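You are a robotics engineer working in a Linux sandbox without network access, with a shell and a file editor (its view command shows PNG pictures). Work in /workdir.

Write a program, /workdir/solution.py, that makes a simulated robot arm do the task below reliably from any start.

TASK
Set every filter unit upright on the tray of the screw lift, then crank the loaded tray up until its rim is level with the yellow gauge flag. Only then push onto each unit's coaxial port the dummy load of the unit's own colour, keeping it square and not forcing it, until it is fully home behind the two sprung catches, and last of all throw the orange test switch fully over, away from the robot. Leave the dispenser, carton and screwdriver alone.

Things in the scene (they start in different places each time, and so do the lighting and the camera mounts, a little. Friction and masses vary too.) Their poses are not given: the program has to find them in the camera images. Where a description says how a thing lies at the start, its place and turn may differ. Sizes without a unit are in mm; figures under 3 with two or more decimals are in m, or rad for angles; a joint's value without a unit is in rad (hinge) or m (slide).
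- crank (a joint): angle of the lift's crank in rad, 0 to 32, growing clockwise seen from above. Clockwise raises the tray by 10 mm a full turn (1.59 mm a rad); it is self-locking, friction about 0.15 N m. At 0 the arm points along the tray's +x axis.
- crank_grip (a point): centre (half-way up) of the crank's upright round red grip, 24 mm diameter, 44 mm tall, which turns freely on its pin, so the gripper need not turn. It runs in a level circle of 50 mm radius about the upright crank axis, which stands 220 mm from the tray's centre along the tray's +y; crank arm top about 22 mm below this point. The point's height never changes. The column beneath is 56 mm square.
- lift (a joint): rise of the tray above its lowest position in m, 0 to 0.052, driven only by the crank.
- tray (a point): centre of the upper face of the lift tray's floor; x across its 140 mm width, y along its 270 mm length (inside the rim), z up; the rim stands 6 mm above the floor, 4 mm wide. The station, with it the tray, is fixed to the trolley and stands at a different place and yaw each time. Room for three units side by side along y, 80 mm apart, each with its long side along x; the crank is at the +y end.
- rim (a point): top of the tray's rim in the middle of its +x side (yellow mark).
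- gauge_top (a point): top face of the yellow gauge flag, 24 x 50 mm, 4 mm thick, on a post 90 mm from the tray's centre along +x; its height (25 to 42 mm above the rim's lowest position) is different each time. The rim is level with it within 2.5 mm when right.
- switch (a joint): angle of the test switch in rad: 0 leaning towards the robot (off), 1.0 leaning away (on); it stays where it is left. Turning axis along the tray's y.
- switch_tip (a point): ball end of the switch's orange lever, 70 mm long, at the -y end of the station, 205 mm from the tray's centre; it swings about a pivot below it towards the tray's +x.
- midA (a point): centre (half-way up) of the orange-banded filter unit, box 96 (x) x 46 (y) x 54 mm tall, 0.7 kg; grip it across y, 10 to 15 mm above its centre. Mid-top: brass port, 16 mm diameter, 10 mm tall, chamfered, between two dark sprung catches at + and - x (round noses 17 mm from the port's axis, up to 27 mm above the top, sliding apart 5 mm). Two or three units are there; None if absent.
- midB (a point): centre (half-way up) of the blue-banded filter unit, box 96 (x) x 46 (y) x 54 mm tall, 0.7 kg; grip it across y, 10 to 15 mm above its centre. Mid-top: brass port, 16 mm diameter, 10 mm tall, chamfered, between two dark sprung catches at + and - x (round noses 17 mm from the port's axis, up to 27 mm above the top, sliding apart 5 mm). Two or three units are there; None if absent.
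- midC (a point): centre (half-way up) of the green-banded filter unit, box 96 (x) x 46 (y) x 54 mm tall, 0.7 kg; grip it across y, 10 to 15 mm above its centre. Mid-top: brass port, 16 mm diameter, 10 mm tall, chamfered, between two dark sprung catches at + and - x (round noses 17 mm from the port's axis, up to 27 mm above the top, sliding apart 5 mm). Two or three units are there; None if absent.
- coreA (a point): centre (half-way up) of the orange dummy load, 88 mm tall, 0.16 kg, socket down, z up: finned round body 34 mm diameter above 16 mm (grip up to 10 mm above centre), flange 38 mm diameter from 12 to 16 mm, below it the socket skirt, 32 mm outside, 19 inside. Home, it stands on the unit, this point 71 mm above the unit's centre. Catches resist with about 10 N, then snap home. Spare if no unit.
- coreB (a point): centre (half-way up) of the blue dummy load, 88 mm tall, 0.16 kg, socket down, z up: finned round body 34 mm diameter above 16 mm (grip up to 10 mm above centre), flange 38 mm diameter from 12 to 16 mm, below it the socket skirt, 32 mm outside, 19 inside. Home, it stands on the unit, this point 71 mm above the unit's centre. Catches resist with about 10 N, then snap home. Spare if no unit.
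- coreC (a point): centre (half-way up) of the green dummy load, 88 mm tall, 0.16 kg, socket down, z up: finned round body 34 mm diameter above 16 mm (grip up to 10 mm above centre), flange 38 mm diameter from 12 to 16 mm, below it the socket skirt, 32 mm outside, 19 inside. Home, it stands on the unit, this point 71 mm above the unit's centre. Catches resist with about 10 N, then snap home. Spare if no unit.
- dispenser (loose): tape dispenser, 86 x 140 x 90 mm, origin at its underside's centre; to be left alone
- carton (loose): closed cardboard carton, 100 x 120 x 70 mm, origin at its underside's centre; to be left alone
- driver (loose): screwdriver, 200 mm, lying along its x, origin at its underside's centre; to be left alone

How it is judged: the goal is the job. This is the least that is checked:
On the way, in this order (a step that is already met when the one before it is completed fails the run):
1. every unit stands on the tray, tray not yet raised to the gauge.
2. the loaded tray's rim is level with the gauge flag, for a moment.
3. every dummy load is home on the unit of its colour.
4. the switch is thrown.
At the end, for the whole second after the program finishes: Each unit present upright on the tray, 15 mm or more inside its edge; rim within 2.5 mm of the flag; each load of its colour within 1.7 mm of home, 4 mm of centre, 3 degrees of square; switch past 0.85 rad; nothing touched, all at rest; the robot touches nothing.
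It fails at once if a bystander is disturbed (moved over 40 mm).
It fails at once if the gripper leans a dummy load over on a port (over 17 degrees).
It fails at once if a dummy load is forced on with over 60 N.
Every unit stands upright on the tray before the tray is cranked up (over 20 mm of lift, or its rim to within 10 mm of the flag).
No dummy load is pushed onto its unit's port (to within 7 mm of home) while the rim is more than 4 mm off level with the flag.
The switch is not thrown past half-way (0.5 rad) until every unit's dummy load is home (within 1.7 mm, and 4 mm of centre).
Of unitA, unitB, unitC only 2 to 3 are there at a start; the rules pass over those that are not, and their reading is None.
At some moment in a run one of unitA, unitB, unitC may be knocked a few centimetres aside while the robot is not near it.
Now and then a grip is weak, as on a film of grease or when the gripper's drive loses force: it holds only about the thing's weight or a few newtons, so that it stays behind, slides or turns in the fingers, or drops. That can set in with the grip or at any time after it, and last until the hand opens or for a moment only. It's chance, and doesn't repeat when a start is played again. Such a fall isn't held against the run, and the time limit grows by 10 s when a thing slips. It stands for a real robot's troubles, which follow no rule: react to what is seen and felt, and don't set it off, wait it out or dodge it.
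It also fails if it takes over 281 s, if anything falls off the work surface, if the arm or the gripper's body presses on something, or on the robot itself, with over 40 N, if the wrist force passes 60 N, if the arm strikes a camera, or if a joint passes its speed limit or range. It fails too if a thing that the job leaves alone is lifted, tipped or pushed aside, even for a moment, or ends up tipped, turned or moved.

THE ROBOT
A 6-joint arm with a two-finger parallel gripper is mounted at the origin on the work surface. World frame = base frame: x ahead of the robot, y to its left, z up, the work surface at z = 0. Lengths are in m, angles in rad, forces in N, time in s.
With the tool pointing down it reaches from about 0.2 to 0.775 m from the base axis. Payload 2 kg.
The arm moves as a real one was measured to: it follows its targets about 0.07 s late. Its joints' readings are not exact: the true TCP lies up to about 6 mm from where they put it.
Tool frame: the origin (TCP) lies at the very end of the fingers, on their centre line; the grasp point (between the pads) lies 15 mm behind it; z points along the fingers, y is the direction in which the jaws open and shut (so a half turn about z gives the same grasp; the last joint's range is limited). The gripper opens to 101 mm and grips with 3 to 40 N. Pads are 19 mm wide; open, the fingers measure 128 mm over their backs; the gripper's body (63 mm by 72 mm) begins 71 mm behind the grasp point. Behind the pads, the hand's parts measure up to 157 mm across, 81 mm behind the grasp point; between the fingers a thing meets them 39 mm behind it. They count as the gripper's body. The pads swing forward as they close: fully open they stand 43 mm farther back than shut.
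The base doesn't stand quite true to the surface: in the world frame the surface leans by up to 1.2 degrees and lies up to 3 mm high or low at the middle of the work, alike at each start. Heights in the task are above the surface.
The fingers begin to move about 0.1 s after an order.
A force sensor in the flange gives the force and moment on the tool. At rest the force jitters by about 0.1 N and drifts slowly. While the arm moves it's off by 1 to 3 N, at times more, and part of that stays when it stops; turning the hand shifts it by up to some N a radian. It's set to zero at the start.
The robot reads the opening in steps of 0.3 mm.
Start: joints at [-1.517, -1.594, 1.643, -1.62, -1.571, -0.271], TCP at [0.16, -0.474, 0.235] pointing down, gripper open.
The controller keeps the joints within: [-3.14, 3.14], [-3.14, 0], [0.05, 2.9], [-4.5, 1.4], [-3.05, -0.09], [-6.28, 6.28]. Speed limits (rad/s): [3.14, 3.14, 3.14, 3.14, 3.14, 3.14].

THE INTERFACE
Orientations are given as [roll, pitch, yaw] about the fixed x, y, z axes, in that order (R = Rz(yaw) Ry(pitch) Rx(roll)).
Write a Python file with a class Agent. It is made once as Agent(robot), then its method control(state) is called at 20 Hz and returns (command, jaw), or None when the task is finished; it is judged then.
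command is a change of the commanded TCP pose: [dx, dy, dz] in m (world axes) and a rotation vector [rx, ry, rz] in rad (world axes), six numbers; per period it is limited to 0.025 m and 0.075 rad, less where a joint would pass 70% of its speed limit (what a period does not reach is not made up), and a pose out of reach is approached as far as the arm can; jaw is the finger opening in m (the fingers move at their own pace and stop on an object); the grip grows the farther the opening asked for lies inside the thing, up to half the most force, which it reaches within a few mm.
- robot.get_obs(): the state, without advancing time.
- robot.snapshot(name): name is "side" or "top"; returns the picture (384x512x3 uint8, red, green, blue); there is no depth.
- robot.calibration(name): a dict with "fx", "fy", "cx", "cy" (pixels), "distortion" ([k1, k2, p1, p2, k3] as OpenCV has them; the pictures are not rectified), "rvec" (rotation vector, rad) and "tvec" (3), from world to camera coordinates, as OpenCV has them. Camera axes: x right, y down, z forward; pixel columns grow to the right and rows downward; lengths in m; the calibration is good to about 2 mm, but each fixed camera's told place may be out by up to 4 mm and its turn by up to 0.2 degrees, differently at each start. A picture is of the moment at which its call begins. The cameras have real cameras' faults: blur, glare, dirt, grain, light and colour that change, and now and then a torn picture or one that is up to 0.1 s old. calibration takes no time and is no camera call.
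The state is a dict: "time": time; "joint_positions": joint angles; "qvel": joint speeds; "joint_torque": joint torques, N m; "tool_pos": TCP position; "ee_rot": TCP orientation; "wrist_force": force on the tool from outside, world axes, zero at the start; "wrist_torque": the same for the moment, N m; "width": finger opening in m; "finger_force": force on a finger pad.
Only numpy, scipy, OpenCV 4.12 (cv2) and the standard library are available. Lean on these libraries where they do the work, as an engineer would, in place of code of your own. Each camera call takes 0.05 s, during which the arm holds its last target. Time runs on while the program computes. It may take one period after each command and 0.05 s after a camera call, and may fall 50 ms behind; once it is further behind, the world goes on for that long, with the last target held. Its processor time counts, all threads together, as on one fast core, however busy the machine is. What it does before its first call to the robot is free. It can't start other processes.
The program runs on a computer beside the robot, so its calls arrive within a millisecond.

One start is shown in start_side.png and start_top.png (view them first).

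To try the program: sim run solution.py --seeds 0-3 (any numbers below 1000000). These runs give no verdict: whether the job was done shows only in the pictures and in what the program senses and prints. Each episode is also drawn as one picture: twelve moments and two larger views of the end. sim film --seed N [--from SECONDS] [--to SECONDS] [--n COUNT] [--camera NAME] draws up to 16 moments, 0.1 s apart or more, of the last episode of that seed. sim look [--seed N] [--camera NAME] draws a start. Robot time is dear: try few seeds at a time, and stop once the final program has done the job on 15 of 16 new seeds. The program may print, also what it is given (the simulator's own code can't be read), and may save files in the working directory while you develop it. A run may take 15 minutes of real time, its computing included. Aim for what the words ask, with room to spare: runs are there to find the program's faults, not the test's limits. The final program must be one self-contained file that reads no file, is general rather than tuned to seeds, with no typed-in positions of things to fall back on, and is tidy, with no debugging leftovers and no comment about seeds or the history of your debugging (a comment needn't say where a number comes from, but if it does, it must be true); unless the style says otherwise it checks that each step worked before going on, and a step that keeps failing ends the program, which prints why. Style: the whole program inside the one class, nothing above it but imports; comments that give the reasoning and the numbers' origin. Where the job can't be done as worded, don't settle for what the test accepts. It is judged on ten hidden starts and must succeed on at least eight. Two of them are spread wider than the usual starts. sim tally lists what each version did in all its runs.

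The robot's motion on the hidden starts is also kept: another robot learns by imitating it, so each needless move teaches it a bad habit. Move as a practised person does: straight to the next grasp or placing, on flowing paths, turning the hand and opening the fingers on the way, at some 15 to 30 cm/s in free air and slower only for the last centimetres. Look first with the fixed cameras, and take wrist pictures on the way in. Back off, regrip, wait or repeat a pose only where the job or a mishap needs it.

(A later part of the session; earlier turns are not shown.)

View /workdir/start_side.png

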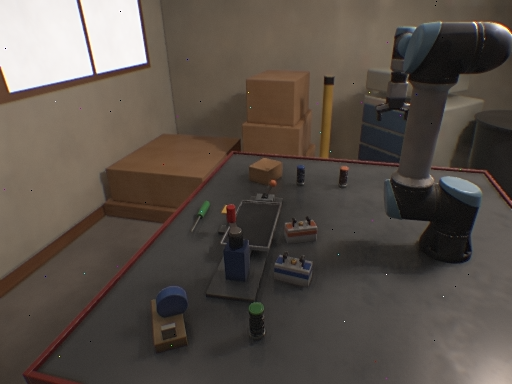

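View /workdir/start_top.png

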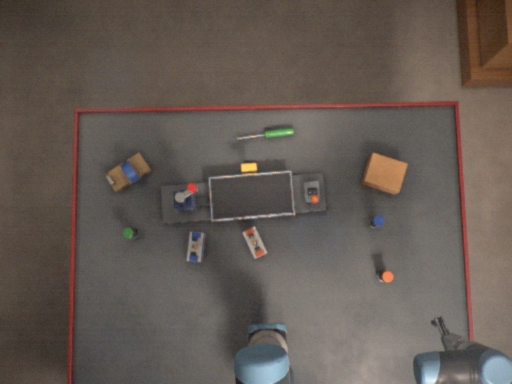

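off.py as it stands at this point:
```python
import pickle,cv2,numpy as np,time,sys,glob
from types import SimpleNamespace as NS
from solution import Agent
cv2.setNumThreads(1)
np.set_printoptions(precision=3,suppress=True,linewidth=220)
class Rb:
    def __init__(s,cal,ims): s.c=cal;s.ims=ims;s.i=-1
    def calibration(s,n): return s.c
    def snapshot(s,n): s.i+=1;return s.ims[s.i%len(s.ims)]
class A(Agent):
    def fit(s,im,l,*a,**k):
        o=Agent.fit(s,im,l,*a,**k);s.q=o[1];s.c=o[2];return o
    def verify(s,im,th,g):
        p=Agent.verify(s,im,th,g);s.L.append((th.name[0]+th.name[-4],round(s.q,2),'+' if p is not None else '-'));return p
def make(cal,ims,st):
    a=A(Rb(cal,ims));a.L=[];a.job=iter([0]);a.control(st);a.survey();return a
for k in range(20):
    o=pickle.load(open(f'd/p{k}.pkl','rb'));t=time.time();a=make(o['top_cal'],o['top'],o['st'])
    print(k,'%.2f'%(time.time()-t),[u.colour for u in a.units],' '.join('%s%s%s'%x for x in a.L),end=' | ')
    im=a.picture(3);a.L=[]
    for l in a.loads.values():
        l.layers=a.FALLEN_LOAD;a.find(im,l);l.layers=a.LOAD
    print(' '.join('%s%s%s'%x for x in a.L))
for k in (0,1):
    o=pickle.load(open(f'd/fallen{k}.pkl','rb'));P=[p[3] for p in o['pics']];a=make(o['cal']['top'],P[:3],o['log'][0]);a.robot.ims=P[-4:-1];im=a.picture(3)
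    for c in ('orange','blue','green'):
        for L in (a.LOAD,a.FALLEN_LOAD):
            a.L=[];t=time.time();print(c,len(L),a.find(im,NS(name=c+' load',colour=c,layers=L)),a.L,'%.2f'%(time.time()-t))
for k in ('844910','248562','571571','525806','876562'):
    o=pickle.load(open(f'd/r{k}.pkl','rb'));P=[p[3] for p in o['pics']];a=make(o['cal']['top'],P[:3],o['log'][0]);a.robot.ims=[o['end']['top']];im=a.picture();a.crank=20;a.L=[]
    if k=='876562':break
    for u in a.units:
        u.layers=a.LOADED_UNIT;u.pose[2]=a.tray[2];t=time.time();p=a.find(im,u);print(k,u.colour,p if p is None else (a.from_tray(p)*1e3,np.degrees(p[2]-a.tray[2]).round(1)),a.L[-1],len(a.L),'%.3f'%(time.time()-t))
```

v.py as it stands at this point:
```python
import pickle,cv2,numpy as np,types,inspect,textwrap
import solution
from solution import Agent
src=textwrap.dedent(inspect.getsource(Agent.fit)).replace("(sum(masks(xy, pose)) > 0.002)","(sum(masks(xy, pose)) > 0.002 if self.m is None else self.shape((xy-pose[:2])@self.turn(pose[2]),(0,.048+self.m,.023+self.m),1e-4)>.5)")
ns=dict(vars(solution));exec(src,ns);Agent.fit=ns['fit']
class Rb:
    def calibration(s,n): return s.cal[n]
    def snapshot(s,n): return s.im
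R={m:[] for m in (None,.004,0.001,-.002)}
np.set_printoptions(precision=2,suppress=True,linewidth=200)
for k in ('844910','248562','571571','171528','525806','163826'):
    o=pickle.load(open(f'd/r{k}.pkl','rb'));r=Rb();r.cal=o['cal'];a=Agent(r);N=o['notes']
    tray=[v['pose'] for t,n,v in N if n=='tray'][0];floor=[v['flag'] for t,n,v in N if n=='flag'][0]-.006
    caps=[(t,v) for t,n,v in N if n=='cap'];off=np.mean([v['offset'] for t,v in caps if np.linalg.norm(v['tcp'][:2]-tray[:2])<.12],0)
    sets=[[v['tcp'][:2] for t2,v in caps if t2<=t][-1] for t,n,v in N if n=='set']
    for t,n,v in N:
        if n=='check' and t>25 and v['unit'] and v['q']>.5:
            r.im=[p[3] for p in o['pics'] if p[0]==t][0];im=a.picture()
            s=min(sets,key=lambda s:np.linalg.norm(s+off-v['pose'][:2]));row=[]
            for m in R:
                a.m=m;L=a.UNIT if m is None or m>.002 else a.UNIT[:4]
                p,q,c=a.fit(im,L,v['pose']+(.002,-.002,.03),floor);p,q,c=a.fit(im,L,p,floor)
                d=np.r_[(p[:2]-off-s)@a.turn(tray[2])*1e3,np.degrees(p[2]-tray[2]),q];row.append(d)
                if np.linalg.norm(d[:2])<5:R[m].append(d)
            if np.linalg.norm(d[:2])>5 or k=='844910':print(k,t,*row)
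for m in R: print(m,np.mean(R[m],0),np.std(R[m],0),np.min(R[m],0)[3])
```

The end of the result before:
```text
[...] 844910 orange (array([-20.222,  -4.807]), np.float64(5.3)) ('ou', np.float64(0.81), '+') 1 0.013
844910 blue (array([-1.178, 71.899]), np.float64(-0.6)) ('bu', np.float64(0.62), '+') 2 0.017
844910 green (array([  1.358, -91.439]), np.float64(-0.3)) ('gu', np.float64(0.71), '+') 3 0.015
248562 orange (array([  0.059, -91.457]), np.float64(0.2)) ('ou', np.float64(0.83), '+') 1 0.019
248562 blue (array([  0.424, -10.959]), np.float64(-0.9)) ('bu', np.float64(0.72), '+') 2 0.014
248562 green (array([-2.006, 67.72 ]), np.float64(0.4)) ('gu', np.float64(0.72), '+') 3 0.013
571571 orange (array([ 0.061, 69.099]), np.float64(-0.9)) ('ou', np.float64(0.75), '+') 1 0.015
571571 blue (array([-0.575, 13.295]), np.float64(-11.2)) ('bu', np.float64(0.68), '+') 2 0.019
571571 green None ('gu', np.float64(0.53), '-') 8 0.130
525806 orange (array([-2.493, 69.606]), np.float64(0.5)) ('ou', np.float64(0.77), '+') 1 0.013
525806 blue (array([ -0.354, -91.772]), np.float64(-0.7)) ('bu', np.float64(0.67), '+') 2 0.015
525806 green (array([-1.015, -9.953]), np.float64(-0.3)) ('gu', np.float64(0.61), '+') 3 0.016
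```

```bash
cd /workdir; cat > v.py <<'E'
exec(open('off.py').read().split('for k in range(20)')[0])
def rep(tag,a,im,c):
    th=NS(name=c+' load',colour=c,layers=a.FALLEN_LOAD)
    for g in a.match_bars(im,th,(.47,0),(.36,.63)):
        p=a.verify(im,th,np.array(g))
        if p is None: continue
        view,xy=a.rectify(im,p,.03,.06,.003);loc=(xy-p[:2])@a.turn(p[2])
        body=view[a.shape(loc,(0,.03,.013))>.5,0].mean();side=np.median(view[(abs(loc[...,0])<.03)&(abs(abs(loc[...,1])-.032)<.008),0])
        e=view[np.linalg.norm(loc-(-.043,0),axis=-1)<.009,0].max()
        t=a.tint(view,c);parts=[t[(abs(loc[...,0]-x)<.01)&(abs(loc[...,1])<.01)].mean() for x in (-.024,0,.024)]
        print(tag,c,p,'q%.2f body/side %.2f end/body %.2f'%(a.q,body/side,e/body),np.array(parts),a.is_taken(p[:2]))
for k in range(0,20):
    o=pickle.load(open(f'd/p{k}.pkl','rb'));a=make(o['top_cal'],o['top'],o['st']);im=a.picture(3)
    for c in a.loads: rep(k,a,im,c)
for k in (0,1):
    o=pickle.load(open(f'd/fallen{k}.pkl','rb'));P=[p[3] for p in o['pics']];a=make(o['cal']['top'],P[:3],o['log'][0]);a.robot.ims=P[-4:-1];im=a.picture(3)
    for c in ('orange','blue','green'): rep('F%d'%k,a,im,c)
U=Agent.UNIT
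V={'a':Agent.LOADED_UNIT,'b':((.142,(.017,)),(.125,(.017,)),(.10,(.017,)),U[0],(.068,(.019,)))+U[2:],'c':((.142,(.017,)),(.137,(.017,)),(.115,(.017,)),(.09,(.017,)),U[0],(.068,(.019,)))+U[2:]}
ims=[]
for k in ('844910','248562','571571','525806'):
    o=pickle.load(open(f'd/r{k}.pkl','rb'));P=[p[3] for p in o['pics']];a=make(o['cal']['top'],P[:3],o['log'][0]);a.robot.ims=[o['end']['top']];im=a.picture()
    a.crank=([v['flag'] for t,n,v in o['notes'] if n=='flag'][0]-.051)/a.LIFT_PER_RAD
    ims.append(a.rectify(o['end']['top'],a.tray,.13,(.09,.15),.0007)[0][::-1,::-1,::-1])
    for u in a.units:
        s,xy=a.match_discs(im,u.colour,a.floor+.142,.017,a.tray,.15);g=[*xy[next(a.peaks(s,1))],a.tray[2]];r=[]
        for L in V.values():
            p,q0,_=a.fit(im,L,g,a.floor,border=.0045);p,q,_=a.fit(im,L,p,a.floor,border=.0045);r.append(np.r_[a.from_tray(p)*1e3,np.degrees(p[2]-a.tray[2]),q0,q].round(2))
        print(k,u.colour,*r)
cv2.imwrite('d/a.png',np.hstack(ims))
E
OMP_NUM_THREADS=1 python3 v.py
```

View /workdir/d/a.png

```text
0 blue [0.101 0.029 1.607] q0.90 body/side 0.59 end/body 1.05 [0.105 0.108 0.112] False
0 blue [ 0.099  0.048 -1.448] q0.78 body/side 0.51 end/body 1.15 [0.121 0.112 0.108] False
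1 blue [ 0.103  0.026 -1.594] q0.86 body/side 0.84 end/body 1.04 [0.129 0.128 0.13 ] False
1 blue [ 0.1    0.049 -1.402] q0.85 body/side 0.70 end/body 1.04 [0.122 0.127 0.128] False
1 blue [ 0.175 -0.007  4.661] q0.69 body/side 0.96 end/body 1.70 [0.14  0.107 0.125] False
2 blue [ 0.178 -0.014  4.648] q0.65 body/side 1.19 end/body 1.89 [0.218 0.188 0.165] False
3 blue [ 0.108  0.024 -1.426] q0.82 body/side 0.89 end/body 1.02 [0.267 0.265 0.262] False
4 orange [ 0.487 -0.213 -0.917] q0.51 body/side 1.24 end/body 0.87 [0.053 1.167 0.538] False
4 blue [ 0.1    0.013 -1.553] q0.93 body/side 0.68 end/body 1.01 [0.116 0.115 0.115] False
4 blue [ 0.098  0.027 -1.477] q0.84 body/side 0.62 end/body 1.03 [0.119 0.116 0.114] False
5 blue [0.103 0.019 1.563] q0.92 body/side 0.82 end/body 1.07 [0.145 0.147 0.143] False
5 blue [ 0.102  0.039 -1.461] q0.92 body/side 0.85 end/body 1.07 [0.144 0.146 0.145] False
5 blue [0.173 0.038 1.751] q0.67 body/side 1.10 end/body 1.21 [0.132 0.134 0.128] False
6 blue [ 0.168  0.032 -1.428] q0.65 body/side 1.02 end/body 1.51 [0.211 0.154 0.117] False
7 blue [ 0.105  0.017 -1.58 ] q0.91 body/side 0.96 end/body 1.06 [0.285 0.297 0.302] False
7 blue [0.177 0.034 1.743] q0.73 body/side 1.27 end/body 1.28 [0.248 0.243 0.204] False
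8 blue [ 0.174 -0.017  1.491] q0.70 body/side 1.06 end/body 1.17 [0.213 0.172 0.168] False
8 blue [0.172 0.035 1.722] q0.77 body/side 1.02 end/body 1.38 [0.162 0.125 0.148] False
9 blue [ 0.107  0.052 -1.507] q0.76 body/side 0.52 end/body 1.39 [0.135 0.119 0.12 ] False
9 blue [ 0.108  0.015 -1.55 ] q0.81 body/side 0.64 end/body 1.10 [0.131 0.118 0.118] False
10 blue [0.096 0.02  1.546] q0.93 body/side 0.92 end/body 1.02 [0.109 0.108 0.111] False
10 blue [0.169 0.035 1.75 ] q0.71 body/side 1.04 end/body 1.24 [0.083 0.092 0.092] False
10 blue [ 0.171 -0.016  1.468] q0.52 body/side 0.94 end/body 1.22 [0.109 0.09  0.08 ] False
10 green [0.414 0.273 4.323] q0.53 body/side 0.95 end/body 1.04 [0.    0.205 0.135] False
11 orange [ 0.477 -0.407 -1.394] q0.50 body/side 1.16 end/body 0.84 [0.064 0.643 0.266] True
12 blue [0.176 0.035 1.701] q0.67 body/side 1.13 end/body 1.82 [0.185 0.176 0.134] False
14 blue [0.175 0.034 1.706] q0.67 body/side 1.19 end/body 1.72 [0.2   0.185 0.157] False
15 blue [0.17  0.038 1.735] q0.71 body/side 1.26 end/body 1.84 [0.162 0.17  0.131] False
15 green [0.386 0.034 2.316] q0.52 body/side 0.74 end/body 2.63 [0.31  0.007 0.002] False
16 orange [0.391 0.273 1.194] q0.46 body/side 1.35 end/body 0.74 [0.187 0.918 0.139] True
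16 blue [0.097 0.023 1.565] q0.87 body/side 0.73 end/body 1.26 [0.178 0.175 0.183] False
19 blue [0.097 0.016 1.484] q0.91 body/side 0.80 end/body 1.37 [0.183 0.178 0.177] False
F0 orange [0.391 0.39  4.245] q0.76 body/side 0.90 end/body 2.15 [0.442 0.521 0.661] False
F0 orange [0.39 0.39 4.31] q0.86 body/side 0.89 end/body 2.15 [0.437 0.522 0.661] False
F0 blue [ 0.478 -0.208  2.098] q0.86 body/side 0.67 end/body 2.01 [0.195 0.244 0.32 ] False
F0 blue [ 0.105 -0.461 -1.319] q0.70 body/side 1.02 end/body 1.31 [0.251 0.224 0.205] False
F0 blue [0.098 0.054 1.566] q0.86 body/side 0.79 end/body 1.10 [0.141 0.129 0.125] False
F0 blue [0.174 0.014 4.737] q0.63 body/side 0.94 end/body 1.76 [0.131 0.116 0.134] False
F0 green [ 0.201 -0.159  2.861] q0.70 body/side 0.76 end/body 2.53 [0.186 0.201 0.275] False
F0 green [ 0.2   -0.159  2.849] q0.81 body/side 0.76 end/body 2.56 [0.186 0.201 0.273] False
F0 green [ 0.201 -0.159  2.868] q0.63 body/side 0.76 end/body 2.53 [0.185 0.202 0.275] False
F1 orange [0.242 0.183 2.59 ] q0.77 body/side 0.72 end/body 3.08 [0.539 0.566 0.718] False
F1 orange [0.242 0.183 2.611] q0.86 body/side 0.72 end/body 3.01 [0.538 0.566 0.719] False
F1 blue [ 0.165  0.05  -1.323] q0.64 body/side 1.03 end/body 1.48 [0.179 0.179 0.138] False
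844910 orange [-20.51  -4.9    5.39   0.81   0.8 ] [-20.61  -4.92   5.3    0.81   0.8 ] [-20.68  -4.93   5.3    0.81   0.8 ]
844910 blue [-1.79 71.32 -0.63  0.63  0.62] [-2.03 71.15 -0.66  0.66  0.66] [-1.99 71.22 -0.69  0.67  0.66]
844910 green [  0.69 -91.43  -0.28   0.71   0.72] [  0.55 -91.46  -0.29   0.72   0.72] [  0.58 -91.45  -0.3    0.72   0.72]
248562 orange [  0.34 -91.51   0.25   0.83   0.81] [  0.31 -91.46   0.23   0.85   0.84] [  0.27 -91.44   0.24   0.85   0.84]
248562 blue [  0.72 -10.81  -0.97   0.72   0.72] [  0.72 -10.78  -0.97   0.74   0.74] [  0.7  -10.8   -0.96   0.75   0.74]
248562 green [-1.41 68.46  0.24  0.68  0.68] [-1.38 68.61  0.14  0.7   0.71] [-1.47 68.65  0.15  0.7   0.71]
571571 orange [-0.13 69.07 -0.83  0.75  0.77] [ 0.   69.04 -0.87  0.76  0.77] [-0.06 69.06 -0.89  0.76  0.77]
571571 blue [ -1.05  13.05 -12.35   0.68   0.64] [ -1.01  13.05 -12.37   0.68   0.65] [ -0.95  13.03 -12.38   0.7    0.66]
571571 green [-18.8  -50.74  -5.39   0.58   0.55] [-18.68 -50.81  -5.45   0.58   0.55] [-18.66 -50.76  -5.41   0.59   0.56]
525806 orange [-2.48 69.58  0.52  0.77  0.77] [-2.49 69.56  0.43  0.78  0.79] [-2.58 69.51  0.42  0.79  0.79]
525806 blue [ -0.72 -91.76  -0.72   0.67   0.67] [ -0.83 -91.73  -0.7    0.67   0.68] [ -0.6  -91.78  -0.74   0.68   0.68]
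525806 green [ -1.23 -10.11  -0.32   0.61   0.61] [ -1.27 -10.1   -0.38   0.61   0.61] [ -1.16 -10.08  -0.38   0.61   0.61]
```

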